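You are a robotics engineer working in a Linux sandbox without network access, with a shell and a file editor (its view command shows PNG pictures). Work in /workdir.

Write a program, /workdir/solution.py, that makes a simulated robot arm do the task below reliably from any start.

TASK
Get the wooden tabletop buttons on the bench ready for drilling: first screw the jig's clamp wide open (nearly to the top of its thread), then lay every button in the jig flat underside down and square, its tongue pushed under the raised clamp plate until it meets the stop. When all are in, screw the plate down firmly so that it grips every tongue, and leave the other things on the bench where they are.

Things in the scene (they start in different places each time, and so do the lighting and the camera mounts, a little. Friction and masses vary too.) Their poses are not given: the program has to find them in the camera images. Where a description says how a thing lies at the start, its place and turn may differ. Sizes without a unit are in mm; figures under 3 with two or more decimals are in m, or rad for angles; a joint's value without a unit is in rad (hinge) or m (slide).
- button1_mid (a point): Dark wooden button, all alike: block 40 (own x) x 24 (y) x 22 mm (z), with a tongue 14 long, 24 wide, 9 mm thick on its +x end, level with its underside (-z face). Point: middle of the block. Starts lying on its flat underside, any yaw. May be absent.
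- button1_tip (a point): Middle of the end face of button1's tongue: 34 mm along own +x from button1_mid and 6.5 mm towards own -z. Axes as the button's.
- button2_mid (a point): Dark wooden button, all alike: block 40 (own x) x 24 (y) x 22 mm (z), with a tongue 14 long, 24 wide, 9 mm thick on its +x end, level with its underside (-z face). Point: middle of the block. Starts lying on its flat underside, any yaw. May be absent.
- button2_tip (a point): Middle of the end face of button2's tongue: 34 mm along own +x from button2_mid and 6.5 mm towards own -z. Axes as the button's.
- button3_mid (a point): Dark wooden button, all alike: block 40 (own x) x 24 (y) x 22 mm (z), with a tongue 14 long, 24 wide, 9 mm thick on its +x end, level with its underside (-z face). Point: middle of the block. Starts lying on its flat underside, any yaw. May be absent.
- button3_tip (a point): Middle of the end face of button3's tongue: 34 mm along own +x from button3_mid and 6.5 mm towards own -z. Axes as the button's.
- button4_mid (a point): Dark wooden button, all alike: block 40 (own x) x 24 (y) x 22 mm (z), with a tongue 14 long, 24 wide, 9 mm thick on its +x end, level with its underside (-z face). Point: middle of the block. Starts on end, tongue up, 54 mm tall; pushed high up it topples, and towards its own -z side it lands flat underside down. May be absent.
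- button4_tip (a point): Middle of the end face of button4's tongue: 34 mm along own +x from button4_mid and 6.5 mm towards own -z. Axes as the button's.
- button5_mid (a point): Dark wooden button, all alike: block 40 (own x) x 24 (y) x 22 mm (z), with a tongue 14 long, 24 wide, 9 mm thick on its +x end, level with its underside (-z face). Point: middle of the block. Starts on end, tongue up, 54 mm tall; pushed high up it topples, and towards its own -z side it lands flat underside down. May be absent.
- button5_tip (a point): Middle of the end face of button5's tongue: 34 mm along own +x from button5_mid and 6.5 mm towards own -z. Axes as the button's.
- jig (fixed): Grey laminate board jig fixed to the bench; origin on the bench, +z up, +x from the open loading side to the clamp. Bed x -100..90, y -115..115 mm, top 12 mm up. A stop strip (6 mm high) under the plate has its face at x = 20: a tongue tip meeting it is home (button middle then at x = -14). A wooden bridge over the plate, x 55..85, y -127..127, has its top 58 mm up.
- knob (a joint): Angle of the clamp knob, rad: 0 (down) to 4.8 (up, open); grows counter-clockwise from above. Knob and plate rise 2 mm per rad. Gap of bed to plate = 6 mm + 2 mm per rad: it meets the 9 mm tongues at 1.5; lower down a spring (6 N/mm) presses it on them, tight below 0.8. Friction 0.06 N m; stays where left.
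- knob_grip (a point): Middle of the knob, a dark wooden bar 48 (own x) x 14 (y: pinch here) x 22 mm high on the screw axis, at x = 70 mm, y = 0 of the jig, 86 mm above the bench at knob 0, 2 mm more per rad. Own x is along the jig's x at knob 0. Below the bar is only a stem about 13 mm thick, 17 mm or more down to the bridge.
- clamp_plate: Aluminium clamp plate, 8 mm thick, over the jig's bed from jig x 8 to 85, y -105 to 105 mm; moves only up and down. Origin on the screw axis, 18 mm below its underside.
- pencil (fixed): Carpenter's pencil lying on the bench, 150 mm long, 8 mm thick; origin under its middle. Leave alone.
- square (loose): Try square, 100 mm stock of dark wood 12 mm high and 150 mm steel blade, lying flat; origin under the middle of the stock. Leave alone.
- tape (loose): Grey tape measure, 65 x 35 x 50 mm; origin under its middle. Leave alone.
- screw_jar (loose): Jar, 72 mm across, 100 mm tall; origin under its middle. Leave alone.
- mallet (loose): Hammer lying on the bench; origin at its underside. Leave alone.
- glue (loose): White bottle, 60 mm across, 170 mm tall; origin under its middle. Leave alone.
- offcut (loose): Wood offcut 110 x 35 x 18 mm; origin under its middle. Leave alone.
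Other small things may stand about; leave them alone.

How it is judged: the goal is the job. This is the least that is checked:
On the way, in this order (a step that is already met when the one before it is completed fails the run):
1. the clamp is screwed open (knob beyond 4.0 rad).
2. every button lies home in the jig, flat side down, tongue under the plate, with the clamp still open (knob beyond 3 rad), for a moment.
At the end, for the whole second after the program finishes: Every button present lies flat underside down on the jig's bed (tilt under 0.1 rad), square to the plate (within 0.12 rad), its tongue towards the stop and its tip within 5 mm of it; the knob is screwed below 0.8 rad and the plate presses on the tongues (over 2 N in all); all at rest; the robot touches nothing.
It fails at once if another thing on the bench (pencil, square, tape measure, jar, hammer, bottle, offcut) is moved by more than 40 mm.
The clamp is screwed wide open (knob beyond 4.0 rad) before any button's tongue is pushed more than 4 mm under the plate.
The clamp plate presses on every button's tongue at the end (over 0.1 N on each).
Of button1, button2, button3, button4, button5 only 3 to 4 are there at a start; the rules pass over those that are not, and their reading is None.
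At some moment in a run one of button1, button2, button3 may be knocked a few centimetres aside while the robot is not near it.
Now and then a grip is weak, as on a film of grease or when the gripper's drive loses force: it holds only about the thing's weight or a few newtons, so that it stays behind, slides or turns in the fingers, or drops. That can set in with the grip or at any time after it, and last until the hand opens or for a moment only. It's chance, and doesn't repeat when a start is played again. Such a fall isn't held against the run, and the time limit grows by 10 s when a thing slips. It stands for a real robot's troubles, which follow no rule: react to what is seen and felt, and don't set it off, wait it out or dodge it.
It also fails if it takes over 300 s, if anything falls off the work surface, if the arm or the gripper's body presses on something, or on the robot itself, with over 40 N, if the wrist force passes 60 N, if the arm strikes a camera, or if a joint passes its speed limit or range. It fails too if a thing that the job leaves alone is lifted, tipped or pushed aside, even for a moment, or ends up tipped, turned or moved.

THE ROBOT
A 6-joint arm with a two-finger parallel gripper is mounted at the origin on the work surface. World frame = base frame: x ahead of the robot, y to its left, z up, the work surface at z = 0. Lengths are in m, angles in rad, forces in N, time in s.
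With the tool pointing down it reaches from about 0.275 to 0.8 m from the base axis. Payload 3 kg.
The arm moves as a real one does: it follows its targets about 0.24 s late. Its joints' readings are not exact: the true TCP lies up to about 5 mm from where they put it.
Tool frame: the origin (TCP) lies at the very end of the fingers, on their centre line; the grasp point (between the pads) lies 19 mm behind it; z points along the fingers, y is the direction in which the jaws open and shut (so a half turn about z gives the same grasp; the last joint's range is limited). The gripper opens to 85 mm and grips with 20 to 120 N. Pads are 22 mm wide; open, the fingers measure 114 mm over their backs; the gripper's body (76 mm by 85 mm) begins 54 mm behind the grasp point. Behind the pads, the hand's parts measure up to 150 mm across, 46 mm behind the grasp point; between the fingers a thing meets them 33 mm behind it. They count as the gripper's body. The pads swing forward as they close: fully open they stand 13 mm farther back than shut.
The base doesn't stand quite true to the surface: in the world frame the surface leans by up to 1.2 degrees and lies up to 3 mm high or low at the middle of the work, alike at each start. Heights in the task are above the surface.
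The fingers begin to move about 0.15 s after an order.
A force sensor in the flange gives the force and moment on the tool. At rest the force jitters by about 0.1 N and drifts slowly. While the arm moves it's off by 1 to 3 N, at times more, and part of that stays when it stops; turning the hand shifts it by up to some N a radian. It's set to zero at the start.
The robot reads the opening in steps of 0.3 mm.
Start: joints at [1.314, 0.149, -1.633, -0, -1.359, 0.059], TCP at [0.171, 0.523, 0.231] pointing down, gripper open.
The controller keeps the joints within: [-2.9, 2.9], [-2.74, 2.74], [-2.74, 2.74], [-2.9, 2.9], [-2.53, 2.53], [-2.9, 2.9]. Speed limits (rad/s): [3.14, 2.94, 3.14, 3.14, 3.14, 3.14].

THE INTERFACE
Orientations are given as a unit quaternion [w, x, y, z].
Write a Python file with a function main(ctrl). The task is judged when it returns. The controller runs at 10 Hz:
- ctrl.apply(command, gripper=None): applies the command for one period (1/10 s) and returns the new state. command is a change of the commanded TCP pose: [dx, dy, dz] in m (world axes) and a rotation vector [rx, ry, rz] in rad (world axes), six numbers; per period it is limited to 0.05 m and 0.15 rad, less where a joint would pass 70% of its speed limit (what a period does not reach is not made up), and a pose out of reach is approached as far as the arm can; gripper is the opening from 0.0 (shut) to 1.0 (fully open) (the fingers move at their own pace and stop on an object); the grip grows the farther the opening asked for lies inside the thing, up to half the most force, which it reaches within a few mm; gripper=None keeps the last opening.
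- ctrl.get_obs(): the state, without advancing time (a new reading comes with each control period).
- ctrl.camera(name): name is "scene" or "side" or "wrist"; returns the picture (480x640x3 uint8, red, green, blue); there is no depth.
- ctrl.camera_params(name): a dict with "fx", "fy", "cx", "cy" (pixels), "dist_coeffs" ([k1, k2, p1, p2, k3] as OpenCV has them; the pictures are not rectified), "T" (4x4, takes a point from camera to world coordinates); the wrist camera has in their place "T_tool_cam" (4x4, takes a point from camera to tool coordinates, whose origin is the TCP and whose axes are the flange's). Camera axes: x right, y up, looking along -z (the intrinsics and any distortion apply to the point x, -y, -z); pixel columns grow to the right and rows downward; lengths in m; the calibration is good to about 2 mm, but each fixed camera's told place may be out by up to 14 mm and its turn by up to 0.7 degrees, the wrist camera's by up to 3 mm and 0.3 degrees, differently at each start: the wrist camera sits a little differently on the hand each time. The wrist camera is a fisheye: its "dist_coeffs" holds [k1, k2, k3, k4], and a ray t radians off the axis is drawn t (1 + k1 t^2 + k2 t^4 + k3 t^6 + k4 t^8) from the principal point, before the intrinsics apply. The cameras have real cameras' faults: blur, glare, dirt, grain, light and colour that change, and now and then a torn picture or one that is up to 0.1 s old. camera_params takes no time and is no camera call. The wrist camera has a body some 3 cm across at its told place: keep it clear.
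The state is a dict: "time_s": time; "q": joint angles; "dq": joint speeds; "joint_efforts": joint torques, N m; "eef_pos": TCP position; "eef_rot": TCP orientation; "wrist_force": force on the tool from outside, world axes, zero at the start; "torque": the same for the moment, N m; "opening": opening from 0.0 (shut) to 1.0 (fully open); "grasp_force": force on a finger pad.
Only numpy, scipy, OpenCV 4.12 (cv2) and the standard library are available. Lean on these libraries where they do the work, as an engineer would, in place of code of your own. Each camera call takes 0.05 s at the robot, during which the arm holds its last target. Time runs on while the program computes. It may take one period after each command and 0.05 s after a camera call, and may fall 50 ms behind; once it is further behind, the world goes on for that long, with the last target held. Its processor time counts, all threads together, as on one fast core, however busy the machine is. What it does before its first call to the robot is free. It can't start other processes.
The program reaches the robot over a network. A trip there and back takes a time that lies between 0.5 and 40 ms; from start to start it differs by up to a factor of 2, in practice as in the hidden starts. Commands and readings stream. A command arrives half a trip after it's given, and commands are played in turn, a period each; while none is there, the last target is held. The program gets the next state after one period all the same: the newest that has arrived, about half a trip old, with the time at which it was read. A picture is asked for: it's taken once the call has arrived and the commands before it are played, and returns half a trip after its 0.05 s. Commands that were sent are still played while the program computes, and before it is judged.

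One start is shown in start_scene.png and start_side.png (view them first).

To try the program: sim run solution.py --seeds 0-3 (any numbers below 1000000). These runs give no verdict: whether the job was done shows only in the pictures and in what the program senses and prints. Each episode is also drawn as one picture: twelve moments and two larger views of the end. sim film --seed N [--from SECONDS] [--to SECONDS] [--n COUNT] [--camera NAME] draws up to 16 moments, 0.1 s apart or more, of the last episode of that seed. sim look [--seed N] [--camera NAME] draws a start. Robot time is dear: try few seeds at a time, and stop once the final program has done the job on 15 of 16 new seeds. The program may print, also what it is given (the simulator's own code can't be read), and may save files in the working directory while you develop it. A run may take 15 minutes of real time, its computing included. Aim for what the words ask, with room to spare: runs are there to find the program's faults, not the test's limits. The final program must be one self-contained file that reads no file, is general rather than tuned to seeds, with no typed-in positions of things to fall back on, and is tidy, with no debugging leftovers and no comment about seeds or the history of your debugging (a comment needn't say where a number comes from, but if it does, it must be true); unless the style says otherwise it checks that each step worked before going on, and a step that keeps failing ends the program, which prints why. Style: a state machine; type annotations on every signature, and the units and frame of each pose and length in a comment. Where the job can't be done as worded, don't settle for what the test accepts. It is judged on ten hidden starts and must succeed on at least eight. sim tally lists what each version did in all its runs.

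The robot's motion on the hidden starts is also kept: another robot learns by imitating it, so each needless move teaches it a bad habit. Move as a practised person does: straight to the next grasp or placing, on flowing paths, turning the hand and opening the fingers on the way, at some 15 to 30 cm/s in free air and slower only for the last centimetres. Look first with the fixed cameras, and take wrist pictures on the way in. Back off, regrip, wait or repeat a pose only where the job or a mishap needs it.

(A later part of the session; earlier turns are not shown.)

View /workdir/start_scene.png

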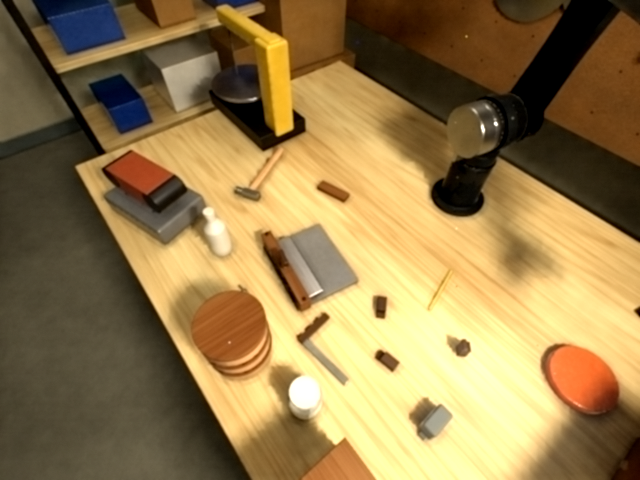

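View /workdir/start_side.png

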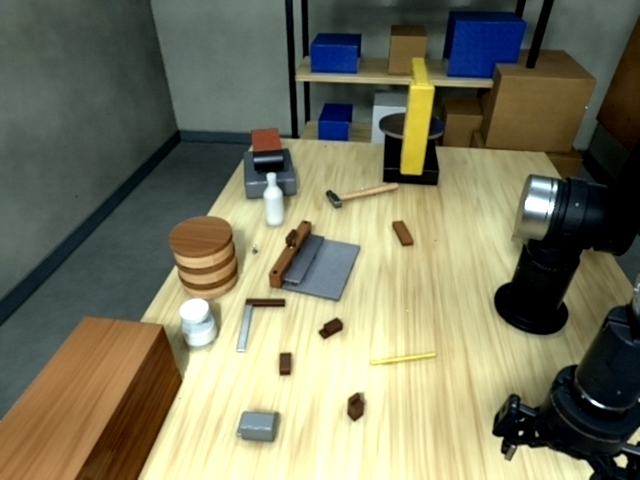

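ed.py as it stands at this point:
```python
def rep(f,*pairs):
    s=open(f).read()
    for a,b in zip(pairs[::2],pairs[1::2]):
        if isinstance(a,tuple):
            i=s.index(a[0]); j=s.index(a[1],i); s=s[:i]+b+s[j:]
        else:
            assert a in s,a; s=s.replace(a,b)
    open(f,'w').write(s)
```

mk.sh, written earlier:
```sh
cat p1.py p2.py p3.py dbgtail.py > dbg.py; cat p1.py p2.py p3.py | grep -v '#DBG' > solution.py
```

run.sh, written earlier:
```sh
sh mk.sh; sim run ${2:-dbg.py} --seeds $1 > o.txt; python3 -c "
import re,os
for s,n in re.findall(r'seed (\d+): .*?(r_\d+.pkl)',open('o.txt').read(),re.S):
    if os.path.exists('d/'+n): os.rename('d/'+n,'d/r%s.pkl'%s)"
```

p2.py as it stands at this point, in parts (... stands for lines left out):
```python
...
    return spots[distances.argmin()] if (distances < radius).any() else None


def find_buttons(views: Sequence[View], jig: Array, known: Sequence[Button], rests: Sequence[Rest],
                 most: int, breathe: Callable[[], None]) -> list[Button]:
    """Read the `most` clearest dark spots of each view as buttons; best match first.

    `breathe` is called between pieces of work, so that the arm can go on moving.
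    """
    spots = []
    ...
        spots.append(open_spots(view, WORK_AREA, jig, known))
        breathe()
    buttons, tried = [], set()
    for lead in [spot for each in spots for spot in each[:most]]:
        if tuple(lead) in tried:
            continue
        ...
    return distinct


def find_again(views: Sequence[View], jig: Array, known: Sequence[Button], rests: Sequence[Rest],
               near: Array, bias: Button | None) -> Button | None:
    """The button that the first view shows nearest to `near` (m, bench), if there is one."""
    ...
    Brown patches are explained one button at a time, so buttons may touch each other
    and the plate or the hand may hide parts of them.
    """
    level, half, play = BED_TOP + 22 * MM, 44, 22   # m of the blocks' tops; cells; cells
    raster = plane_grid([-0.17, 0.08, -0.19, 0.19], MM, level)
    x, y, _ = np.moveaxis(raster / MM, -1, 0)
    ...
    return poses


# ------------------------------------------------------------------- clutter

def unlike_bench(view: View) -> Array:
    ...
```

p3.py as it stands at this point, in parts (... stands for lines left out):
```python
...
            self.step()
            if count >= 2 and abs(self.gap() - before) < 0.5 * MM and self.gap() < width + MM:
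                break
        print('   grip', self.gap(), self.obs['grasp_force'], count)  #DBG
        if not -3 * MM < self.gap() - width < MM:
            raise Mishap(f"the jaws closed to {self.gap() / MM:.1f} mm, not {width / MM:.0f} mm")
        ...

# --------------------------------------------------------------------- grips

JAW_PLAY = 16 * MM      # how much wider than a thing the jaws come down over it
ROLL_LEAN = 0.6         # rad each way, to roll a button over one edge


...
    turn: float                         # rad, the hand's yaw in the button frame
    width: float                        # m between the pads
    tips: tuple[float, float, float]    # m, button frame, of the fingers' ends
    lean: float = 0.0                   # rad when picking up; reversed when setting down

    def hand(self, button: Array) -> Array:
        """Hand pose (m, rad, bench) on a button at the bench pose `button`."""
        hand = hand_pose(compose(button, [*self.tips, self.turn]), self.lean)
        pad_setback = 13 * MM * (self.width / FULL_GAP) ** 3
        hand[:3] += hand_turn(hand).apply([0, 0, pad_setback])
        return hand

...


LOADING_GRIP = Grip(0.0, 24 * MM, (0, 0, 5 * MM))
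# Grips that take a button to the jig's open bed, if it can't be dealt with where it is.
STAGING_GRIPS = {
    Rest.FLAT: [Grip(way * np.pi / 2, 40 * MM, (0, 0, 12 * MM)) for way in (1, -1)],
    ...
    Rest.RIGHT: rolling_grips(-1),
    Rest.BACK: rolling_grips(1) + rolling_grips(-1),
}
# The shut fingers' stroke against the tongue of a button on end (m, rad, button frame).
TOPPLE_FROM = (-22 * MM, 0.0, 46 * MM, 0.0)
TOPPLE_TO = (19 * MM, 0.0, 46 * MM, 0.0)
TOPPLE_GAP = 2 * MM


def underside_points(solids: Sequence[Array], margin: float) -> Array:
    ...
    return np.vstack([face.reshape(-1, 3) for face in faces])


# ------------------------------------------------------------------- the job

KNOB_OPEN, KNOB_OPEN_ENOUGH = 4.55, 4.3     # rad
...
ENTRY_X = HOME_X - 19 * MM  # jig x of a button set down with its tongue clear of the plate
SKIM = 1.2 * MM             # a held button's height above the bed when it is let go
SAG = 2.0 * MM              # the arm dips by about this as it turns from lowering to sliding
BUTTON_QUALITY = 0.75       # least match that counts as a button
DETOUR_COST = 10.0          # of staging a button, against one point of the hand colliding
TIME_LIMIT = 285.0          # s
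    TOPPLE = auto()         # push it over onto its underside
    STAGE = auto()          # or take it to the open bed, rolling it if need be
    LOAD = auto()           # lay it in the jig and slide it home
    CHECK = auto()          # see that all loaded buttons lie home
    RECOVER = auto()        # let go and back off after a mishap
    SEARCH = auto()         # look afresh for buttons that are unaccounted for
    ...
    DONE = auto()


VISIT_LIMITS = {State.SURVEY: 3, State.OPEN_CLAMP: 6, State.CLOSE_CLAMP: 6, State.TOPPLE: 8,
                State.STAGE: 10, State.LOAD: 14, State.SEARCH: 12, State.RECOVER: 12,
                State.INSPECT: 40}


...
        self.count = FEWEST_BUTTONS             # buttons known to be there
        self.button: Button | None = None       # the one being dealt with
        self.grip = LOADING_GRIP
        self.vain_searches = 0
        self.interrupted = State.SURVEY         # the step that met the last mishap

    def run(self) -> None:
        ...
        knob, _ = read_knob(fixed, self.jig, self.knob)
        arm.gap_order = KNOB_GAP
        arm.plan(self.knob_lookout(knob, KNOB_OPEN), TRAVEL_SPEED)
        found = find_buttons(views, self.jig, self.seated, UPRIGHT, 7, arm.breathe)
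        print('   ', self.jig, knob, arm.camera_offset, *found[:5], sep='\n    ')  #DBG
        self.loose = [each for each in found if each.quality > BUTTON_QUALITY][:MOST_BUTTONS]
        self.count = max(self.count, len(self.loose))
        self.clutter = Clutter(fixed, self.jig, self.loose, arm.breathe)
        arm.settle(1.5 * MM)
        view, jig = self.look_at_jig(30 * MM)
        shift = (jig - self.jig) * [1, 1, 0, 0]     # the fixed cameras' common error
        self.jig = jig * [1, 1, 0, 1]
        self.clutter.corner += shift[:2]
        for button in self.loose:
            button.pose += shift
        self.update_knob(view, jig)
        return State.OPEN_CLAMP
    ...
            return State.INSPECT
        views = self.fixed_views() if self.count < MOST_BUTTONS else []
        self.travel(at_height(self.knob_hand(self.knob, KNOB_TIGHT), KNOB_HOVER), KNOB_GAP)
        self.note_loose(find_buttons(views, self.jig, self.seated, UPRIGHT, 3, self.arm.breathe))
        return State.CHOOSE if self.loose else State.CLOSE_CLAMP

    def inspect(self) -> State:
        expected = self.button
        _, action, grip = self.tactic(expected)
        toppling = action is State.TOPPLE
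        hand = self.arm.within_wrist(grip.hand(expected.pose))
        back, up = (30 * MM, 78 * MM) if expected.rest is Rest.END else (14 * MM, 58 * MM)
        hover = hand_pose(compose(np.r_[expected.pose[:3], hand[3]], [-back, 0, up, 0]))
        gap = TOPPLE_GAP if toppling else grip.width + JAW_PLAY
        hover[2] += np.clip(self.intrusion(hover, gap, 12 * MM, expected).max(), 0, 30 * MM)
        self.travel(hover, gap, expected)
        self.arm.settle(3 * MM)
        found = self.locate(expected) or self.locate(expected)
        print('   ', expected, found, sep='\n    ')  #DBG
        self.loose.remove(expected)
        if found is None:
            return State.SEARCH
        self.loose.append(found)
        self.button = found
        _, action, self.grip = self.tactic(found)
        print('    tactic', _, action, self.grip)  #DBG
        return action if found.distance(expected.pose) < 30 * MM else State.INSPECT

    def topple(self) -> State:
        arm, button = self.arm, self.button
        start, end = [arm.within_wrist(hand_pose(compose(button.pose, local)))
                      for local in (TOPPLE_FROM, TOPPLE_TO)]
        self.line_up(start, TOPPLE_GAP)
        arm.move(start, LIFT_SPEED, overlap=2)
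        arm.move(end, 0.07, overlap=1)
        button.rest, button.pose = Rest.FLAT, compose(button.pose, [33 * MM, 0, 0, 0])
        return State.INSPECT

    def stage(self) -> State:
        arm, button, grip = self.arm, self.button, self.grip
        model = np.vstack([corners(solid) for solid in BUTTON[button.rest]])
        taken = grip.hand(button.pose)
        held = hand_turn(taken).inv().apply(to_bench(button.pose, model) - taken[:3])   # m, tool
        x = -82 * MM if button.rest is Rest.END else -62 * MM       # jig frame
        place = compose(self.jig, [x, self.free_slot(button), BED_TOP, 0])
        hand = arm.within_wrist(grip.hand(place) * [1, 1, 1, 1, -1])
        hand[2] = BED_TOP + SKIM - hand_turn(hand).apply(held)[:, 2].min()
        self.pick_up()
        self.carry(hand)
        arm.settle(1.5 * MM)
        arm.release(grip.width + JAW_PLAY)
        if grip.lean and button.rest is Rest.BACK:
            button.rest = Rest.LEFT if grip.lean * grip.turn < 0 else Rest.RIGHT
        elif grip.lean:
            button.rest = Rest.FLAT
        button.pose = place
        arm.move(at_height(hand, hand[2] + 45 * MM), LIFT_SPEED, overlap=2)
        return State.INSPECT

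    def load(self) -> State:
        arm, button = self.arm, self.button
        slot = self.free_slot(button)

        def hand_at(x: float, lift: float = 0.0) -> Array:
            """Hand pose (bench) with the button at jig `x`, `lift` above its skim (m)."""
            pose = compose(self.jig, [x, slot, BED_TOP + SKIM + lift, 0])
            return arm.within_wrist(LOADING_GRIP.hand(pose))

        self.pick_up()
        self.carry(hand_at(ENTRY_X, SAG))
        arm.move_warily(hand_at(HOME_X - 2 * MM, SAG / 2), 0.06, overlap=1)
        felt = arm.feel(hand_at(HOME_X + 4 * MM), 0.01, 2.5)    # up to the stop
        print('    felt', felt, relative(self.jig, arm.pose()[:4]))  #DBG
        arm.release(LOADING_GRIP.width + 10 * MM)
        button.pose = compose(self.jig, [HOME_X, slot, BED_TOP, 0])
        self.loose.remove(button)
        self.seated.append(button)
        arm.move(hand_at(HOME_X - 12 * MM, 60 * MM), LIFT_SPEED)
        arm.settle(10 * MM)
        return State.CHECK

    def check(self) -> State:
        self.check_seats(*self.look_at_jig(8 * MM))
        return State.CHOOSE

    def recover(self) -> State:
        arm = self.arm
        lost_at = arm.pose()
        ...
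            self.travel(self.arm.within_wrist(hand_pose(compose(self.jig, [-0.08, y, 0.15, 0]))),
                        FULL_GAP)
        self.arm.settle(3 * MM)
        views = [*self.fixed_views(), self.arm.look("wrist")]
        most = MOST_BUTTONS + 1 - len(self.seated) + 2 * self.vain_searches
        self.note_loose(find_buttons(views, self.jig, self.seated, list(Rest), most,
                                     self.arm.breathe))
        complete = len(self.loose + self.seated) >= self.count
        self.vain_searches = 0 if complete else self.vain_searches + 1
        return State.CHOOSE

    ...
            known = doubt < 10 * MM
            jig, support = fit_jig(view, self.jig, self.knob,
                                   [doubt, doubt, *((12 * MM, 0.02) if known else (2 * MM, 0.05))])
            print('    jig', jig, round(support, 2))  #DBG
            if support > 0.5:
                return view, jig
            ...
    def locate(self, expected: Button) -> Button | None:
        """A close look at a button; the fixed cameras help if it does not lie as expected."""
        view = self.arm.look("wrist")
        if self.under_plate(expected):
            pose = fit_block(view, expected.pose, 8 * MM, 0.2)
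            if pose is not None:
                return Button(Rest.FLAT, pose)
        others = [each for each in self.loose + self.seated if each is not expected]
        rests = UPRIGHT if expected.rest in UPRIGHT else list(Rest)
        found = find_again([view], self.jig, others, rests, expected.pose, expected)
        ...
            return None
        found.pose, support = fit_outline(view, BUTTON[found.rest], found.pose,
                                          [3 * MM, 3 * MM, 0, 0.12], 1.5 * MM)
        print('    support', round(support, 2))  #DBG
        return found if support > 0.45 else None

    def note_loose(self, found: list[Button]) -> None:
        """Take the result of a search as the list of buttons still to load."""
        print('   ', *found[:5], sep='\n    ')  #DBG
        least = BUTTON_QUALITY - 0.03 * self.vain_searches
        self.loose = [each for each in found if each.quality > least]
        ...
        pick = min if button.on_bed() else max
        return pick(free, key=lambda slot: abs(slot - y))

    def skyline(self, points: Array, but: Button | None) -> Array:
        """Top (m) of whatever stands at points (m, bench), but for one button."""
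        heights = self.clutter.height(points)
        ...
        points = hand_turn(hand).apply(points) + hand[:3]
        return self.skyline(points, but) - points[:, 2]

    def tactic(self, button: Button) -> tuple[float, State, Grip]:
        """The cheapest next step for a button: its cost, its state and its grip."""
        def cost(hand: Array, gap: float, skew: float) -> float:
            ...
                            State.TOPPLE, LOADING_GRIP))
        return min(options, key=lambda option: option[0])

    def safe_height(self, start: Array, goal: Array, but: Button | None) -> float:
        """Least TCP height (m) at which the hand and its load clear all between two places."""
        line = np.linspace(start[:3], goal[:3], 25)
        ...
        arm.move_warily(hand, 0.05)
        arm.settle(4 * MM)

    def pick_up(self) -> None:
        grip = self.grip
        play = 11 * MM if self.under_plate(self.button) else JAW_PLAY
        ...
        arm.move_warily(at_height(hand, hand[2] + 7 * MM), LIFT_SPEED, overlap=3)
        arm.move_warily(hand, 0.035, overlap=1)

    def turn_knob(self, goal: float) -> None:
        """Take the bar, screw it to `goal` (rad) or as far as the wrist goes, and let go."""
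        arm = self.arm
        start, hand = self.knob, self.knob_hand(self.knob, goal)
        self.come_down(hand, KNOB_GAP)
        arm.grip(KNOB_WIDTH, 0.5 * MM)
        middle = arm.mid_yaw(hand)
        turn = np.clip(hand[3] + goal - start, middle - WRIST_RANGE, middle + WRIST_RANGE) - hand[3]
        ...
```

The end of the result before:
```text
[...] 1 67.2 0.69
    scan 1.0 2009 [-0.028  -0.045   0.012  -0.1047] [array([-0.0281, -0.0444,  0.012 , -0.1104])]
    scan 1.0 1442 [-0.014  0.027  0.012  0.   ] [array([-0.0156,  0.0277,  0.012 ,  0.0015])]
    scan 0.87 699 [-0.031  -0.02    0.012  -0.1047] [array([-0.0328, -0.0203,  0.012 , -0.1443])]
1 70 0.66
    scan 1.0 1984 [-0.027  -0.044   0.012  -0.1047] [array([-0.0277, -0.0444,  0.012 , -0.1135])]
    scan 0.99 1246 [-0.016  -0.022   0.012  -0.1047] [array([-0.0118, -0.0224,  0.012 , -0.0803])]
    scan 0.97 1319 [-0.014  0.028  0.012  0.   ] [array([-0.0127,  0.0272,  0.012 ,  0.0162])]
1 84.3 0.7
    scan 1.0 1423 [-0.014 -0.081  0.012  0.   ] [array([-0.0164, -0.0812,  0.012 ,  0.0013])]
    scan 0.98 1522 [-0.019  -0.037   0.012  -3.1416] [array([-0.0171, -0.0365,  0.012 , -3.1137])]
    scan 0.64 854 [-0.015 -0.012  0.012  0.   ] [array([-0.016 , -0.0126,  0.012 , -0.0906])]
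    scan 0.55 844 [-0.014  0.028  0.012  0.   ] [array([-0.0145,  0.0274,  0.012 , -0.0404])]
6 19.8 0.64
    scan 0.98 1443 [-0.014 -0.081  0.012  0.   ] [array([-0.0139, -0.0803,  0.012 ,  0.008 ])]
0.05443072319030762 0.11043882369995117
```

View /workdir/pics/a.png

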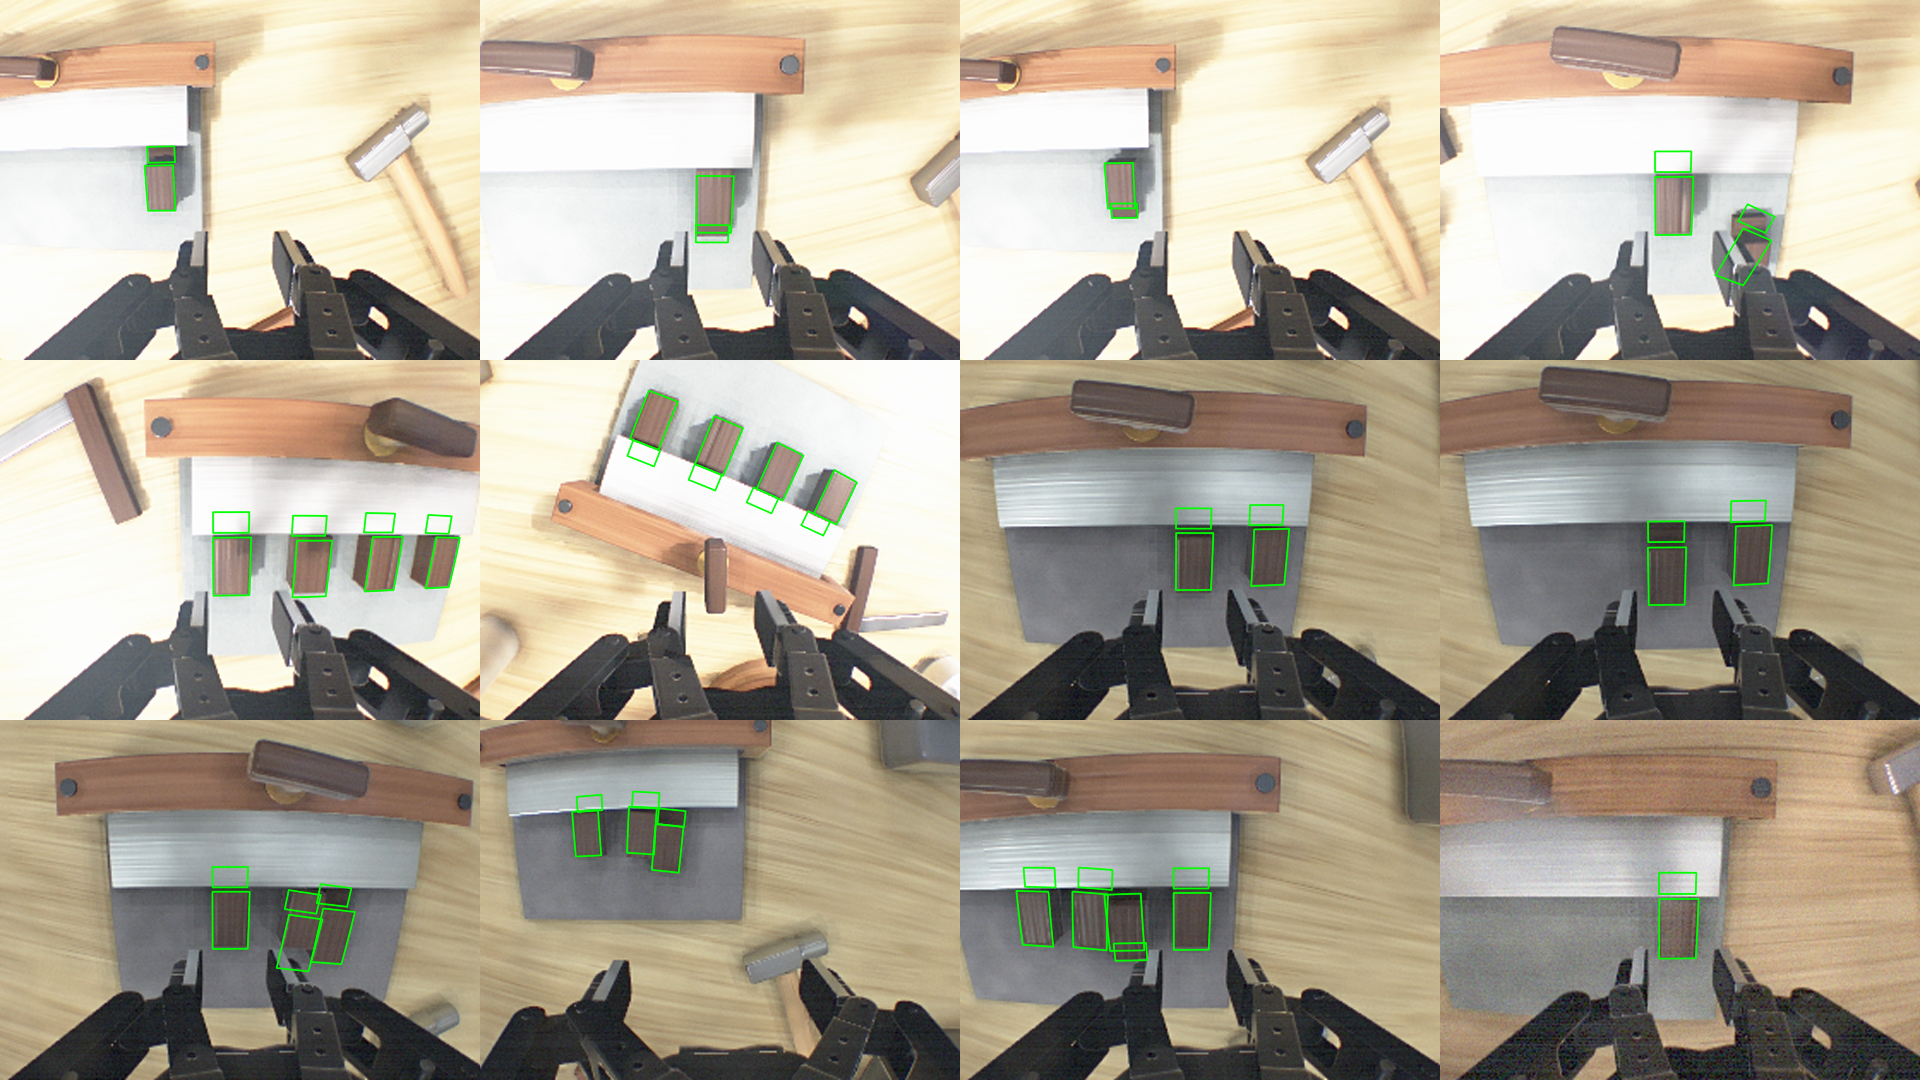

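```bash
cd /workdir; python3 - <<'E'
from ed import rep
rep('p2.py',("    level, half, play = BED_TOP","# ------------------------------------------------------------------- clutter"),'''    half, play = 46, 22         # 1 mm cells: half a silhouette's picture, and its search range
    reach = half + play
    level = BED_TOP + 22 * MM   # m, of the blocks' tops
    raster = plane_grid([-0.125, 0.006, -0.135, 0.135], MM, level)
    eye = to_local(jig, view.eye)

    def cast(points: Array, z: float) -> Array:
        """Points (m, jig) carried along their lines of sight to height `z` (m)."""
        return eye + (points - eye) * (z - eye[2]) / (points - eye)[..., 2:]

    def trial(heading: float) -> tuple[float, float, tuple[int, int], Array]:
        """Best score at a heading near the current patch, with its shift and corners (cells)."""
        middle = raster[row, column]
        model = to_bench(np.r_[middle[:2], BED_TOP, heading], BUTTON_CORNERS[Rest.FLAT])
        cells = (cast(model, level) - middle)[:, :2] / MM
        shape = np.float32(silhouette(cells, 2 * half + 1) / 255)
        _, score, _, shift = cv2.minMaxLoc(cv2.matchTemplate(evidence, shape, cv2.TM_CCORR))
        return score - 200 * min(abs(heading), 1.0) ** 2, heading, shift, cells

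    seen = ~view.behind_hand(to_bench(jig, raster.reshape(-1, 3))).reshape(raster.shape[:2])
    over_bed = seen & inside(cast(raster, BED_TOP)[..., :2], [BED[:, :2]], -4 * MM)
    if not over_bed.any():
        return []
    logs = np.log(cv2.GaussianBlur(view.colours(to_bench(jig, raster)), None, 0.8) + 6)
    hue = logs[..., 0] - logs[..., 1]
    logs -= np.median(logs[over_bed & (hue <= np.percentile(hue[over_bed], 65))], axis=0)
    redder, darker = logs[..., 0] - logs[..., 1], -logs[..., 1]
    brown = ((redder - 0.02) / 0.09).clip(0, 1) * ((darker + 0.05) / 0.2).clip(0, 1)
    area = np.pad(np.float32((2 * brown - 1) * seen), reach)
    edges = np.pad(np.float32(8 * outflow(-darker - 2 * redder, seen)), reach)
    poses = []
    for _ in range(MOST_BUTTONS):
        _, peak, _, (column, row) = cv2.minMaxLoc(
            cv2.blur(area, (19, 17))[reach:-reach, reach:-reach], np.uint8(over_bed))
        if peak < 0.22:
            break
        window = np.s_[row:row + 2 * reach + 1, column:column + 2 * reach + 1]
        evidence = area[window] + edges[window]
        rough = max(map(trial, HEADINGS[::2]))[1]
        score, heading, shift, cells = max(map(trial, rough + np.linspace(-0.12, 0.12, 9)))
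        cells = np.int32(np.rint(cells + shift + half))
        for part, value in ((cells[:8], 0.0), (cells[8:], 0.0), (cells[1:8:2], -1.0)):
            cv2.fillConvexPoly(area[window], cv2.convexHull(part), value)
        if score > 350:
            poses.append(np.r_[raster[row, column, :2] + (np.array(shift) - play) * MM,
                               BED_TOP, heading])
        print('    scan', round(peak, 2), round(score), poses[-1][[0, 1, 3]] if score > 350 else None)  #DBG
    return poses


''')
rep('p3.py',
"    lean: float = 0.0                   # rad when picking up; reversed when setting down\n","""    lean: float = 0.0                   # rad when picking up; reversed when setting down
    play: float = 16 * MM               # m by which the jaws are wider as they come down

    @property
    def gap(self) -> float:
        return self.width + self.play
""",
"JAW_PLAY = 16 * MM      # how much wider than a thing the jaws come down over it\n","",
"# Grips that take a button to","""# Grips for a button between its neighbours on the bed: at the middle, or at the back end.
NARROW_GRIPS = [Grip(0.0, 24 * MM, (x * MM, 0, 11 * MM), play=8 * MM) for x in (0, -16, -24)]
# Grips that take a button to""",
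"TOPPLE_GAP = 2 * MM\n","""TOPPLE_GRIP = Grip(0.0, 0.0, TOPPLE_FROM[:3], play=2 * MM)
# The nearly shut fingers against the back end of a flat button.
NUDGE_GRIP = Grip(0.0, 0.0, (-31 * MM, 0, 8 * MM), play=6 * MM)
""")
s=open('p3.py').read()
open('p3.py','w').write(s[:s.index("# ------------------------------------------------------------------- the job")])
open('p4.py','w').write(s[s.index("# ------------------------------------------------------------------- the job"):])
rep('p3.py',("# The shut fingers' stroke","# The nearly shut"),"""# The shut fingers behind the tongue of a button on end, and the push (m) that topples it.
TOPPLE_GRIP = Grip(0.0, 0.0, (-22 * MM, 0, 46 * MM), play=6 * MM)
TOPPLE_STROKE = 41 * MM
TOPPLED = (31 * MM, 0.0, 0.0, 0.0)      # where it lands (m, rad, its frame when on end)
""")
rep('mk.sh',"p3.py","p3.py p4.py")
rep('p4.py',
("SLOTS = ","BUTTON_QUALITY ="),"""LANES = {3: np.array([-62, 0, 62]) * MM,        # jig y of the buttons' places, by their number
         4: np.array([-78, -26, 26, 78]) * MM}
LANE_LIMIT = 90 * MM        # largest jig |y| with all of the tongue under the plate
LANE_ROOM = 31 * MM         # needed to each side of a lane's middle, for the fingers
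GLIDE_X = HOME_X - 50 * MM  # jig x at which a carried button starts down to the bed
GLIDE_HEIGHT = 42 * MM      # its height above the bed there
ENTRY_X = HOME_X - 18 * MM  # jig x at which it is down, its tongue still clear of the plate
SKIM = 1.7 * MM             # its height above the bed when it is let go
""",
"    CHECK = auto()  ","    NUDGE = auto()          # push home a button that lies square on the bed\n    RESEAT = auto()         # square up and slide home one that has been knocked askew\n    CHECK = auto()  ",
"State.INSPECT: 40}","State.NUDGE: 10, State.RESEAT: 8, State.INSPECT: 40}",
"        self.vain_searches = 0\n        self.interrupted","        self.decoys = np.zeros((0, 3))          # m, bench: dark spots known to be no buttons\n        self.lane_to_clear: float | None = None     # m, jig y\n        self.vain_searches = 0\n        self.interrupted",
"        arm.settle(1.5 * MM)\n        view, jig = self.look_at_jig(30","        self.decoys = np.vstack([open_spots(view, WORK_AREA, self.jig, self.loose)\n                                 for view in fixed])\n        arm.settle(1.5 * MM)\n        view, jig = self.look_at_jig(30",
"        self.clutter.corner += shift[:2]\n","        self.clutter.corner += shift[:2]\n        self.decoys += shift[:3]\n",
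("    def inspect(","    def recover("),'''    def inspect(self) -> State:
        expected = self.button
        _, _, grip = self.tactic(expected)
        yaw = self.arm.within_wrist(grip.hand(expected.pose))[3]
        back, up = (30 * MM, 78 * MM) if expected.rest is Rest.END else (16 * MM, 58 * MM)
        hover = hand_pose(compose(np.r_[expected.pose[:3], yaw], [-back, 0, up, 0]))
        hover[2] += np.clip(self.intrusion(hover, grip.gap, 12 * MM, expected).max(), 0, 30 * MM)
        self.travel(self.arm.within_wrist(hover), grip.gap, expected)
        self.arm.settle(3 * MM)
        found = self.locate(expected) or self.locate(expected)
        print('   ', expected, '->', found)  #DBG
        self.loose.remove(expected)
        if found is None:
            return State.SEARCH
        self.button = found
        if self.file_button(found):
            return State.CHOOSE
        _, action, self.grip = self.tactic(found)
        print('    tactic', _, action.name, self.grip.turn, self.grip.tips)  #DBG
        return action if found.distance(expected.pose) < 30 * MM else State.INSPECT

    def topple(self) -> State:
        arm, button = self.arm, self.button
        start, end = [arm.within_wrist(TOPPLE_GRIP.hand(compose(button.pose, [x, 0, 0, 0])))
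                      for x in (0.0, TOPPLE_STROKE)]
        self.line_up(start, TOPPLE_GRIP.gap)
        arm.move(start, LIFT_SPEED, overlap=2)
        arm.move(np.r_[end[:3], start[3:]], 0.07, overlap=1)
        button.rest, button.pose = Rest.FLAT, compose(button.pose, TOPPLED)
        return State.INSPECT

    def stage(self) -> State:
        self.pick_up()
        lane = self.carry_to_bed()
        if lane is None:
            return self.park()
        self.set_down(-80 * MM if self.button.rest is Rest.END else GLIDE_X, lane)
        return State.INSPECT

    def load(self) -> State:
        arm = self.arm
        self.pick_up()
        lane = self.carry_to_bed()
        if lane is None:
            return self.park()
        # Keep moving towards the stop all the way: a joint that reverses sticks, and the hand dips.
        arm.move_warily(self.hand_over(ENTRY_X - 7 * MM, lane, 7 * MM), LIFT_SPEED, overlap=3)
        arm.move_warily(self.hand_over(ENTRY_X, lane, SKIM), 0.035, overlap=3)
        arm.move_warily(self.hand_over(HOME_X - 2 * MM, lane, SKIM), 0.045, overlap=3)
        arm.feel(self.hand_over(HOME_X + 4 * MM, lane, SKIM), 0.01, STOP_FORCE)
        print('    felt', relative(self.jig, arm.pose()[:4]))  #DBG
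        arm.release(self.grip.width + 10 * MM)
        return self.leave_seat(lane)

    def nudge(self) -> State:
        x, y, _ = to_local(self.jig, self.button.pose[:3])
        self.come_down(self.hand_over(x - 9 * MM, y, 0.0), self.grip.gap)
        self.arm.move_warily(self.hand_over(HOME_X - 4 * MM, y, 0.0), 0.04, overlap=3)
        self.arm.feel(self.hand_over(HOME_X + 3 * MM, y, 0.0), 0.007, STOP_FORCE)
        print('    felt', relative(self.jig, self.arm.pose()[:4]))  #DBG
        self.arm.move(self.hand_over(HOME_X - 6 * MM, y, 2 * MM), 0.06, overlap=2)
        return self.leave_seat(y)

    def reseat(self) -> State:
        arm, grip = self.arm, self.grip
        x, y, _ = to_local(self.jig, self.button.pose[:3])
        self.pick_up(LIGHT_SQUEEZE)
        if grip in NARROW_GRIPS:        # else it is a pair, which the jaws have now squared up
            y = self.free_lane(self.button)
            arm.move(self.hand_over(min(x, HOME_X - 8 * MM), y, SKIM), 0.05)
            arm.move(self.hand_over(HOME_X - 2 * MM, y, SKIM), 0.04)
            arm.feel(self.hand_over(HOME_X + 3 * MM, y, SKIM), 0.01, 3 * STOP_FORCE)
        arm.release(grip.width + 9 * MM)
        return self.leave_seat(y)

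    def check(self) -> State:
        self.check_seats(*self.look_at_jig(8 * MM))
        return State.CHOOSE

''',
"""        views = [*self.fixed_views(), self.arm.look("wrist")]
        most = MOST_BUTTONS + 1 - len(self.seated) + 2 * self.vain_searches
        self.note_loose(find_buttons(views, self.jig, self.seated, list(Rest), most,
                                     self.arm.breathe))
""","""        views = [*self.fixed_views(), self.arm.look("wrist")]
        most = MOST_BUTTONS - len(self.seated) + 2 * self.vain_searches
        self.find_loose(views, list(Rest), most)
        if np.linalg.norm(self.arm.pose()[:2] - self.jig[:2]) < 0.17:
            self.note_bed(scan_bed(*self.look_at_jig(6 * MM)), views[-1], settled=False)
""",
"        self.note_loose(find_buttons(views, self.jig, self.seated, UPRIGHT, 3, self.arm.breathe))","        self.find_loose(views, UPRIGHT, 2)",
("        if self.under_plate(expected):","        others = [each for each in self.loose + self.seated if each is not e"),"""        if expected.on_bed() and expected.rest is Rest.FLAT:
            places = scan_bed(view, fit_jig(view, self.jig, self.knob, [4 * MM] * 3 + [0.01])[0])
            places.sort(key=lambda local: expected.distance(compose(self.jig, local)))
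            if places and expected.distance(compose(self.jig, places[0])) < 22 * MM:
                self.note_bed(places[1:], view, settled=False, but=expected)
                return Button(Rest.FLAT, compose(self.jig, places[0]))
""",
"return found if support > 0.45 else None","return found if support > 0.42 else None",
"        print('    support', round(support, 2))  #DBG","        print('    support', round(support, 2), end='')  #DBG",
("    def note_loose(","    def skyline("),'''    def find_loose(self, views: list[View], rests: Sequence[Rest], most: int) -> None:
        """Renew the list of buttons still to load from the `most` clearest spots per view."""
        found = find_buttons(views, self.jig, self.seated, self.decoys, rests, most,
                             self.arm.breathe)
        print('   ', *found[:4], sep=' | ')  #DBG
        least = BUTTON_QUALITY - 0.03 * self.vain_searches
        self.loose = [each for each in found if each.quality > least]
        del self.loose[MOST_BUTTONS - len(self.seated):]

    def file_button(self, button: Button) -> bool:
        """List a button as seated or as loose; return whether it is seated."""
        x, y, _, yaw = relative(self.jig, button.pose)
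        home = (button.rest is Rest.FLAT and abs(x - HOME_X) < 2.5 * MM and abs(yaw) < 0.07
                and abs(y) < LANE_LIMIT + 3 * MM
                and (self.lane_to_clear is None or abs(y - self.lane_to_clear) > LANE_ROOM + 12 * MM))
        (self.seated if home else self.loose).append(button)
        return home

    def note_bed(self, places: list[Array], view: View, settled: bool,
                 but: Button | None = None) -> None:
        """Update the lists from a scan of the bed (`places`: m, rad, jig), but for one button.

        Unless the view is a `settled` one, only a clear shift unseats a button.
        """
        found = [Button(Rest.FLAT, compose(self.jig, local)) for local in places]
        for group in (self.seated, self.loose):
            for known in [each for each in group if each.on_bed() and each is not but]:
                top = to_bench(known.pose, BUTTON_CORNERS[known.rest][1:8:2])
                unreadable = known.rest is not Rest.FLAT or view.behind_hand(top).mean() > 0.3
                same = [each for each in found
                        if each.distance(known.pose) < (20 * MM if unreadable else 5 * MM)]
                if unreadable or (same and not settled):
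                    found = [each for each in found if each not in same]
                else:
                    group.remove(known)
        for button in found[:max(self.count - len(self.seated + self.loose), 0)]:
            self.file_button(button)

    def check_seats(self, view: View, jig: Array) -> bool:
        """Whether all loaded buttons lie home; a second picture confirms any that doesn't.

        `jig` is the jig's bench pose (m, rad) as `view` has it.
        """
        loaded = len(self.seated)
        self.count = max(self.count, loaded)
        self.note_bed(scan_bed(view, jig), view, settled=True)
        if len(self.seated) < loaded:
            self.arm.settle(1.5 * MM)
            view, jig = self.look_at_jig(6 * MM)
            self.note_bed(scan_bed(view, jig), view, settled=True)
        if len(self.seated) < loaded:
            print("A loaded button does not lie home.")
        return len(self.seated) >= loaded

    # ---- planning

    def free_lane(self, button: Button) -> float | None:
        """Jig y (m) with room for a button: the nearest if it is on the bed, else the farthest."""
        lanes = np.r_[LANES[self.count], np.linspace(-LANE_LIMIT, LANE_LIMIT, 91)]
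        free = np.ones(len(lanes), bool)
        for other in self.seated + self.loose:
            x, y, _ = to_local(self.jig, to_bench(other.pose, BUTTON_CORNERS[other.rest])).T
            if other is not button and other.on_bed():
                free &= (lanes < y.min() - LANE_ROOM) | (lanes > y.max() + LANE_ROOM)
        distance = abs(lanes - to_local(self.jig, button.pose[:3])[1])
        irregular = np.arange(len(lanes)) >= self.count
        cost = distance + 0.05 * irregular if button.on_bed() else irregular - distance
        return float(lanes[free][cost[free].argmin()]) if free.any() else None

    def hand_over(self, x: float, y: float, lift: float) -> Array:
        """Hand pose (bench) that has the button square at jig `x`, `y`, `lift` over the bed (m)."""
        hand = self.grip.hand(compose(self.jig, [x, y, BED_TOP + lift, 0]))
        if self.grip.lean:
            taken = self.grip.hand(np.zeros(4))
            held = hand_turn(taken).inv().apply(BUTTON_CORNERS[self.button.rest] - taken[:3])
            hand[4] *= -1
            hand[2] = BED_TOP + lift - hand_turn(hand).apply(held)[:, 2].min()
        return self.arm.within_wrist(hand)

''',
("    def tactic(","    def safe_height("),'''    def grip_cost(self, button: Button, grip: Grip, pose: Array, skew: float) -> float:
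        """Count of the hand's points that collide as it takes `button` at `pose` (bench).

        The cost is high if the wrist falls more than `skew` (rad) short of the grip's yaw.
        """
        hand = grip.hand(pose)
        reached = self.arm.within_wrist(hand)
        margin = 2 * MM if button.on_bed() else 5 * MM
        return ((self.intrusion(reached, grip.gap, margin, button) > 0).sum()
                + 1000.0 * (abs(wrap(reached[3] - hand[3])) > skew))

    def tactic(self, button: Button) -> Tactic:
        """The cheapest next step for a button."""
        pose, lane = button.pose, self.free_lane(button)
        options = []
        if (button.rest is Rest.FLAT and button.on_bed()
                and abs(wrap(pose[3] - self.jig[3])) < 1.0):
            options = self.tactics_on_bed(button, lane)
        if not options or to_local(self.jig, to_bench(pose, [34 * MM, 0, 0]))[0] < 3 * MM:
            options += [(DETOUR_COST + self.grip_cost(button, grip, pose, 0.1)
                         + abs(grip.turn) / 2 + abs(wrap(pose[3] + grip.turn - self.arm.goal()[3]))
                         + 100.0 * (lane is None), State.STAGE, grip)
                        for grip in STAGING_GRIPS[button.rest]]
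            if button.rest is Rest.FLAT:
                options.append((self.grip_cost(button, LOADING_GRIP, pose, JAW_SKEW)
                                + 100.0 * (lane is None), State.LOAD, LOADING_GRIP))
        if button.rest is Rest.END:
            landing = plane_grid([12 * MM, 70 * MM, -16 * MM, 16 * MM], 4 * MM, 0.0).reshape(-1, 3)
            uneven = abs(self.skyline(to_bench(pose, landing), button) - pose[2]) > MM
            options.append((3.0 * uneven.sum() + self.grip_cost(button, TOPPLE_GRIP, pose, JAW_SKEW)
                            + self.grip_cost(button, LOADING_GRIP, compose(pose, TOPPLED), JAW_SKEW),
                            State.TOPPLE, TOPPLE_GRIP))
        return min(options, key=lambda option: option[0])

    def tactics_on_bed(self, button: Button, lane: float | None) -> list[Tactic]:
        """Ways to get a flat button that faces the plate home without lifting it."""
        x, y, _, yaw = relative(self.jig, button.pose)
        square = abs(yaw) < min(0.05 + 5 * (HOME_X - x), 0.15) and abs(y) < LANE_LIMIT
        in_lane = lane is not None and abs(lane - y) < 7 * MM
        options = [((0.0 if in_lane else 4.0) if square else 50.0, State.NUDGE, NUDGE_GRIP)]
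        if lane is not None and abs(lane - y) < 55 * MM:
            options += [(1.0 + 5.0 * self.grip_cost(button, grip, button.pose, 0.1),
                         State.RESEAT, grip) for grip in NARROW_GRIPS]
        for other in self.seated + self.loose:
            if other is not button and other.distance(button.pose) < 36 * MM:
                middle = to_local(button.pose, other.pose[:3]) / 2
                pair = Grip(-yaw, 48 * MM, (*middle[:2], 11 * MM),
                            play=2 * abs(middle[1]) - 12 * MM)
                options.append((6.0, State.RESEAT, pair))
        return options

''',
"VISIT_LIMITS =","Tactic = tuple[float, State, Grip]      # cost, the step to take, and the grip it uses\nVISIT_LIMITS =",
"BUTTON_QUALITY = 0.75","STOP_FORCE = 2.5            # N that tell the tongue has met the stop\nFIRM_SQUEEZE = 1.1 * MM     # jaw order inside a thing, for about 22 N\nLIGHT_SQUEEZE = 0.5 * MM    # for about 12 N: the pads slide before the stiff arm can jam\nJAW_SKEW = 0.3              # rad by which the closing jaws may have to turn a button\nBUTTON_QUALITY = 0.75",
("    def pick_up(","    def turn_knob("),'''    def pick_up(self, squeeze: float = FIRM_SQUEEZE) -> None:
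        self.come_down(self.arm.within_wrist(self.grip.hand(self.button.pose)), self.grip.gap)
        self.arm.grip(self.grip.width, squeeze)

    def carry_to_bed(self) -> float | None:
        """Bring the held button over a lane that is seen to be free; return its jig y (m)."""
        arm, button = self.arm, self.button
        x, y, _, yaw = relative(self.jig, button.pose)
        lane = self.free_lane(button)
        if (lane is not None and button.on_bed() and self.grip is LOADING_GRIP
                and abs(y - lane) < 10 * MM and abs(yaw) < 0.4):
            arm.move(at_height(arm.goal(), arm.goal()[2] + 16 * MM), LIFT_SPEED, overlap=1)
            arm.move(self.hand_over(min(x, ENTRY_X - 18 * MM), lane, 16 * MM), LIFT_SPEED, overlap=2)
            return lane
        aim = lane or 0.0
        self.travel(self.hand_over(GLIDE_X, aim, GLIDE_HEIGHT), None, button,
                    arm.goal()[2] + GLIDE_HEIGHT)
        arm.play(2)
        if self.seated or len(self.loose) < self.count:
            arm.settle(14 * MM)
            if not self.look_past_load():
                arm.move(self.hand_over(GLIDE_X - 50 * MM, aim, 2 * GLIDE_HEIGHT), TRAVEL_SPEED)
                arm.settle(3 * MM)
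                self.look_past_load()
            lane = self.free_lane(button)
        if lane is None:
            self.lane_to_clear = aim
        elif not np.allclose(arm.goal(), self.hand_over(GLIDE_X, lane, GLIDE_HEIGHT), atol=MM):
            arm.move(self.hand_over(GLIDE_X, lane, GLIDE_HEIGHT), TRAVEL_SPEED, overlap=1)
        return lane

    def look_past_load(self) -> bool:
        """Scan the bed with a button in hand; return whether none has gone missing."""
        known = len(self.seated + self.loose)
        view, jig = self.look_at_jig(9 * MM)
        taken = self.grip.hand(np.zeros(4))
        held = hand_turn(taken).inv().apply(BUTTON_CORNERS[self.button.rest] - taken[:3])
        view.hand.append(np.array([held.min(0) - 5 * MM, held.max(0) + 5 * MM]))    # m, tool
        self.note_bed(scan_bed(view, jig), view, settled=False, but=self.button)
        return len(self.seated + self.loose) >= known

    def set_down(self, x: float, y: float) -> None:
        """Leave the held button on the bed at jig `x`, `y` (m), and lift the hand off it."""
        arm, button, grip = self.arm, self.button, self.grip
        arm.move(self.hand_over(x, y, GLIDE_HEIGHT), TRAVEL_SPEED, overlap=2)
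        arm.move_warily(self.hand_over(x, y, 8 * MM), LIFT_SPEED, overlap=3)
        arm.move_warily(self.hand_over(x, y, MM), 0.035)
        arm.settle(2 * MM)
        arm.release(grip.gap)
        if grip.lean and button.rest is Rest.BACK:
            button.rest = Rest.LEFT if grip.lean * grip.turn < 0 else Rest.RIGHT
        elif grip.lean:
            button.rest = Rest.FLAT
        button.pose = compose(self.jig, [x, y, BED_TOP, 0])
        arm.move(at_height(arm.goal(), arm.goal()[2] + 45 * MM), LIFT_SPEED, overlap=1)

    def park(self) -> State:
        """With no lane free, leave the held button behind the row until one is cleared."""
        self.set_down(-74 * MM, -np.copysign(60 * MM, self.lane_to_clear))
        seated, self.seated = self.seated, []
        for button in seated:
            self.file_button(button)
        return State.CHOOSE

    def leave_seat(self, y: float) -> State:
        """Book the button as home at jig `y` (m), and rise to where the camera sees the row."""
        self.button.pose = compose(self.jig, [HOME_X, y, BED_TOP, 0])
        self.loose.remove(self.button)
        self.seated.append(self.button)
        self.lane_to_clear = None
        self.arm.move(hand_pose(compose(self.arm.goal(), [-12 * MM, 0, 60 * MM, 0])), LIFT_SPEED)
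        self.arm.settle(10 * MM)
        return State.CHECK

''',"KNOB_WIDTH, 0.5 * MM","KNOB_WIDTH, LIGHT_SQUEEZE",
"find_buttons(views, self.jig, self.seated, UPRIGHT, 7,","find_buttons(views, self.jig, [], self.decoys, UPRIGHT, 7,",
"*found[:5], sep='\\n    ')","*found[:5], sep=' | ')",
"            print('    jig', jig, round(support, 2))  #DBG","            if support < .55 or not known: print('    jig', jig, round(support, 2))  #DBG")
rep('p2.py',"known: Sequence[Button], rests: Sequence[Rest],\n                 most: int, breathe: Callable[[], None])","known: Sequence[Button], decoys: Array,\n                 rests: Sequence[Rest], most: int, breathe: Callable[[], None])",
"    `breathe` is called","    Spots at `known` buttons and at `decoys` (m, bench) are passed over.\n    `breathe` is called",
"    for lead in [spot for each in spots for spot in each[:most]]:","    fresh = [[spot for spot in each if nearest_spot(decoys, spot, 18 * MM) is None]\n             for each in spots]\n    for lead in [spot for each in fresh for spot in each[:most]]:")
rep('p3.py',"print('   grip', self.gap(), self.obs['grasp_force'], count)","print('    grip %.1f %.0f' % (self.gap() * 1e3, self.obs['grasp_force']))")
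E
cat > show.py <<'E'
import re
s=open('/workdir/o.txt').read()
s=re.sub(r'\n {6,}',' ; ',s); s=re.sub(r' +',' ',s); s=re.sub(r'(\.\d{3})\d+',r'\1',s); s=re.sub(r'\n [\d.]+ CHOOSE(?=\n)','',s); s=re.sub(r'\(forces.*?\):','',s);s=re.sub(r'\b0\.(\d)',r'.\1',s)
print(s)
E
sh run.sh 0,1,6; python3 show.py
```

```text
seed 0: stopped at 18.82 s: the program stopped with an error, or used up its computing time (18.82 s, .35 s of it while the program computed)
 peaks  {'wrist_N': 24.73, 'joint_speed': .42}
 printed:
 Traceback (most recent call last): ; File "/workdir/dbg.py", line 1559, in main ; try: _main(ctrl) ; ~~~~~^^^^^^ ; File "/workdir/dbg.py", line 1543, in main ; Job(ctrl).run() ; ~~~~~~~~~~~~~^^ ; File "/workdir/dbg.py", line 1003, in run ; state = getattr(self, state.name.lower())() ; File "/workdir/dbg.py", line 1138, in check ; self.check_seats(*self.look_at_jig(8 * MM)) ; ~~~~~~~~~~~~~~~~^^^^^^^^^^^^^^^^^^^^^^^^^^^ ; File "/workdir/dbg.py", line 1286, in check_seats ; self.note_bed(scan_bed(view, jig), view, settled=True) ; ~~~~~~~~^^^^^^^^^^^ ; File "/workdir/dbg.py", line 616, in scan_bed ; cv2.fillConvexPoly(area[window], cv2.convexHull(part), value) ; ~~~~~~~~~~~~~~^^^^^^
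 cv2.error: OpenCV(4.12.0) /io/opencv/modules/imgproc/src/convhull.cpp:143: error: (-215:Assertion failed) total >= 0 && (depth == CV_32F || depth == CV_32S) in function 'convexHull'
 
 r_876924.pkl
 .0 SURVEY ; | [ .557 -.080 -0. -.205] | 1.239 | [ .002 -.000 .001] | FLAT [ .460 .349 -0. 2.722] q0.89 | END [.425 .273 0. .314] q0.87 | END [ .55 .118 0. -.628] q0.87 | FLAT [ .620 .235 -0. 1.256] q0.87 | FLAT [ .613 .415 -0. 2.199] q0.60 ; jig [ .569 -.091 -.000 -.217] .6 ; knob 1.57 1.36 .73
 4.3 OPEN_CLAMP ; grip 13.7 12 ; knob 4.55 4.53 .73
 10.4 INSPECT ; support .71 FLAT [ .632 .224 -0. 1.256] q0.87 -> FLAT [ .633 .231 -0. 1.198] q0.77 ; tactic .0 LOAD .0 (0, 0, .005)
 12.6 LOAD ; grip 23.4 22 ; felt [-.016 -.077 .019 -.000]
 18.8 CHECK
seed 1: stopped at 18.59 s: the program stopped with an error, or used up its computing time (18.59 s, .28 s of it while the program computed)
 peaks  {'wrist_N': 21.33, 'joint_speed': .41}
 printed:
 Traceback (most recent call last): ; File "/workdir/dbg.py", line 1559, in main ; try: _main(ctrl) ; ~~~~~^^^^^^ ; File "/workdir/dbg.py", line 1543, in main ; Job(ctrl).run() ; ~~~~~~~~~~~~~^^ ; File "/workdir/dbg.py", line 1003, in run ; state = getattr(self, state.name.lower())() ; File "/workdir/dbg.py", line 1138, in check ; self.check_seats(*self.look_at_jig(8 * MM)) ; ~~~~~~~~~~~~~~~~^^^^^^^^^^^^^^^^^^^^^^^^^^^ ; File "/workdir/dbg.py", line 1286, in check_seats ; self.note_bed(scan_bed(view, jig), view, settled=True) ; ~~~~~~~~^^^^^^^^^^^ ; File "/workdir/dbg.py", line 616, in scan_bed ; cv2.fillConvexPoly(area[window], cv2.convexHull(part), value) ; ~~~~~~~~~~~~~~^^^^^^
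 cv2.error: OpenCV(4.12.0) /io/opencv/modules/imgproc/src/convhull.cpp:143: error: (-215:Assertion failed) total >= 0 && (depth == CV_32F || depth == CV_32S) in function 'convexHull'
 
 r_883035.pkl
 .0 SURVEY ; | [ .572 -.213 -0. .192 ] | 1.552 | [.001 .002 .001] | FLAT [ .453 .285 -0. -.942] q0.90 | END [ .523 .329 0. -2.932] q0.89 | FLAT [ .606 .014 -0. 1.151] q0.88 | END [ .541 .174 0. -3.036] q0.84 | FLAT [ .241 -.201 -0. -1.047] q0.69 ; jig [ .569 -.223 -.000 .192] .73 ; knob 1.57 1.71 .68
 4.6 OPEN_CLAMP ; grip 13.7 12 ; knob 4.55 4.57 .7
 10.5 INSPECT ; support .72 FLAT [ .603 .003 -0. 1.151] q0.88 -> FLAT [ .606 .004 -0. 1.130] q0.84 ; tactic .0 LOAD .0 (0, 0, .005)
 12.3 LOAD ; grip 23.4 22 ; felt [-.014 -.077 .018 -.000]
 18.5 CHECK
seed 6: stopped at 19.47 s: the program stopped with an error, or used up its computing time (19.47 s, .31 s of it while the program computed)
 peaks  {'wrist_N': 21.23, 'joint_speed': .53}
 printed:
 Traceback (most recent call last): ; File "/workdir/dbg.py", line 1559, in main ; try: _main(ctrl) ; ~~~~~^^^^^^ ; File "/workdir/dbg.py", line 1543, in main ; Job(ctrl).run() ; ~~~~~~~~~~~~~^^ ; File "/workdir/dbg.py", line 1003, in run ; state = getattr(self, state.name.lower())() ; File "/workdir/dbg.py", line 1138, in check ; self.check_seats(*self.look_at_jig(8 * MM)) ; ~~~~~~~~~~~~~~~~^^^^^^^^^^^^^^^^^^^^^^^^^^^ ; File "/workdir/dbg.py", line 1286, in check_seats ; self.note_bed(scan_bed(view, jig), view, settled=True) ; ~~~~~~~~^^^^^^^^^^^ ; File "/workdir/dbg.py", line 616, in scan_bed ; cv2.fillConvexPoly(area[window], cv2.convexHull(part), value) ; ~~~~~~~~~~~~~~^^^^^^
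 cv2.error: OpenCV(4.12.0) /io/opencv/modules/imgproc/src/convhull.cpp:143: error: (-215:Assertion failed) total >= 0 && (depth == CV_32F || depth == CV_32S) in function 'convexHull'
 
 r_880443.pkl
 .0 SURVEY ; | [ .465 -.180 -0. -.053] | 1.163 | [ .000 -.000 .003] | END [.511 .214 0. 1.151] q0.88 | FLAT [ .498 .086 -0. -.942] q0.83 | FLAT [ .642 .221 -0. -1.256] q0.81 | FLAT [ .570 .434 -0. 1.047] q0.64 | FLAT [ .603 -.014 -0. -3.141] q0.61 ; jig [ .460 -.186 -.001 -.059] .64 ; knob 1.57 1.05 .62
 4.4 OPEN_CLAMP ; grip 13.7 10 ; knob 4.55 4.57 .74
 10.8 INSPECT ; support .61 FLAT [ .494 .080 -0. -.942] q0.83 -> FLAT [ .497 .077 -0. -.958] q0.66 ; tactic .0 LOAD .0 (0, 0, .005)
 13.5 LOAD ; grip 23.4 22 ; felt [-.014 -.062 .018 .000]
 19.4 CHECK
seed 0 drawn, picture: /workdir/pics/film_27_0.png
seed 1 drawn, picture: /workdir/pics/film_27_1.png
seed 6 drawn, picture: /workdir/pics/film_27_6.png
3 run
```

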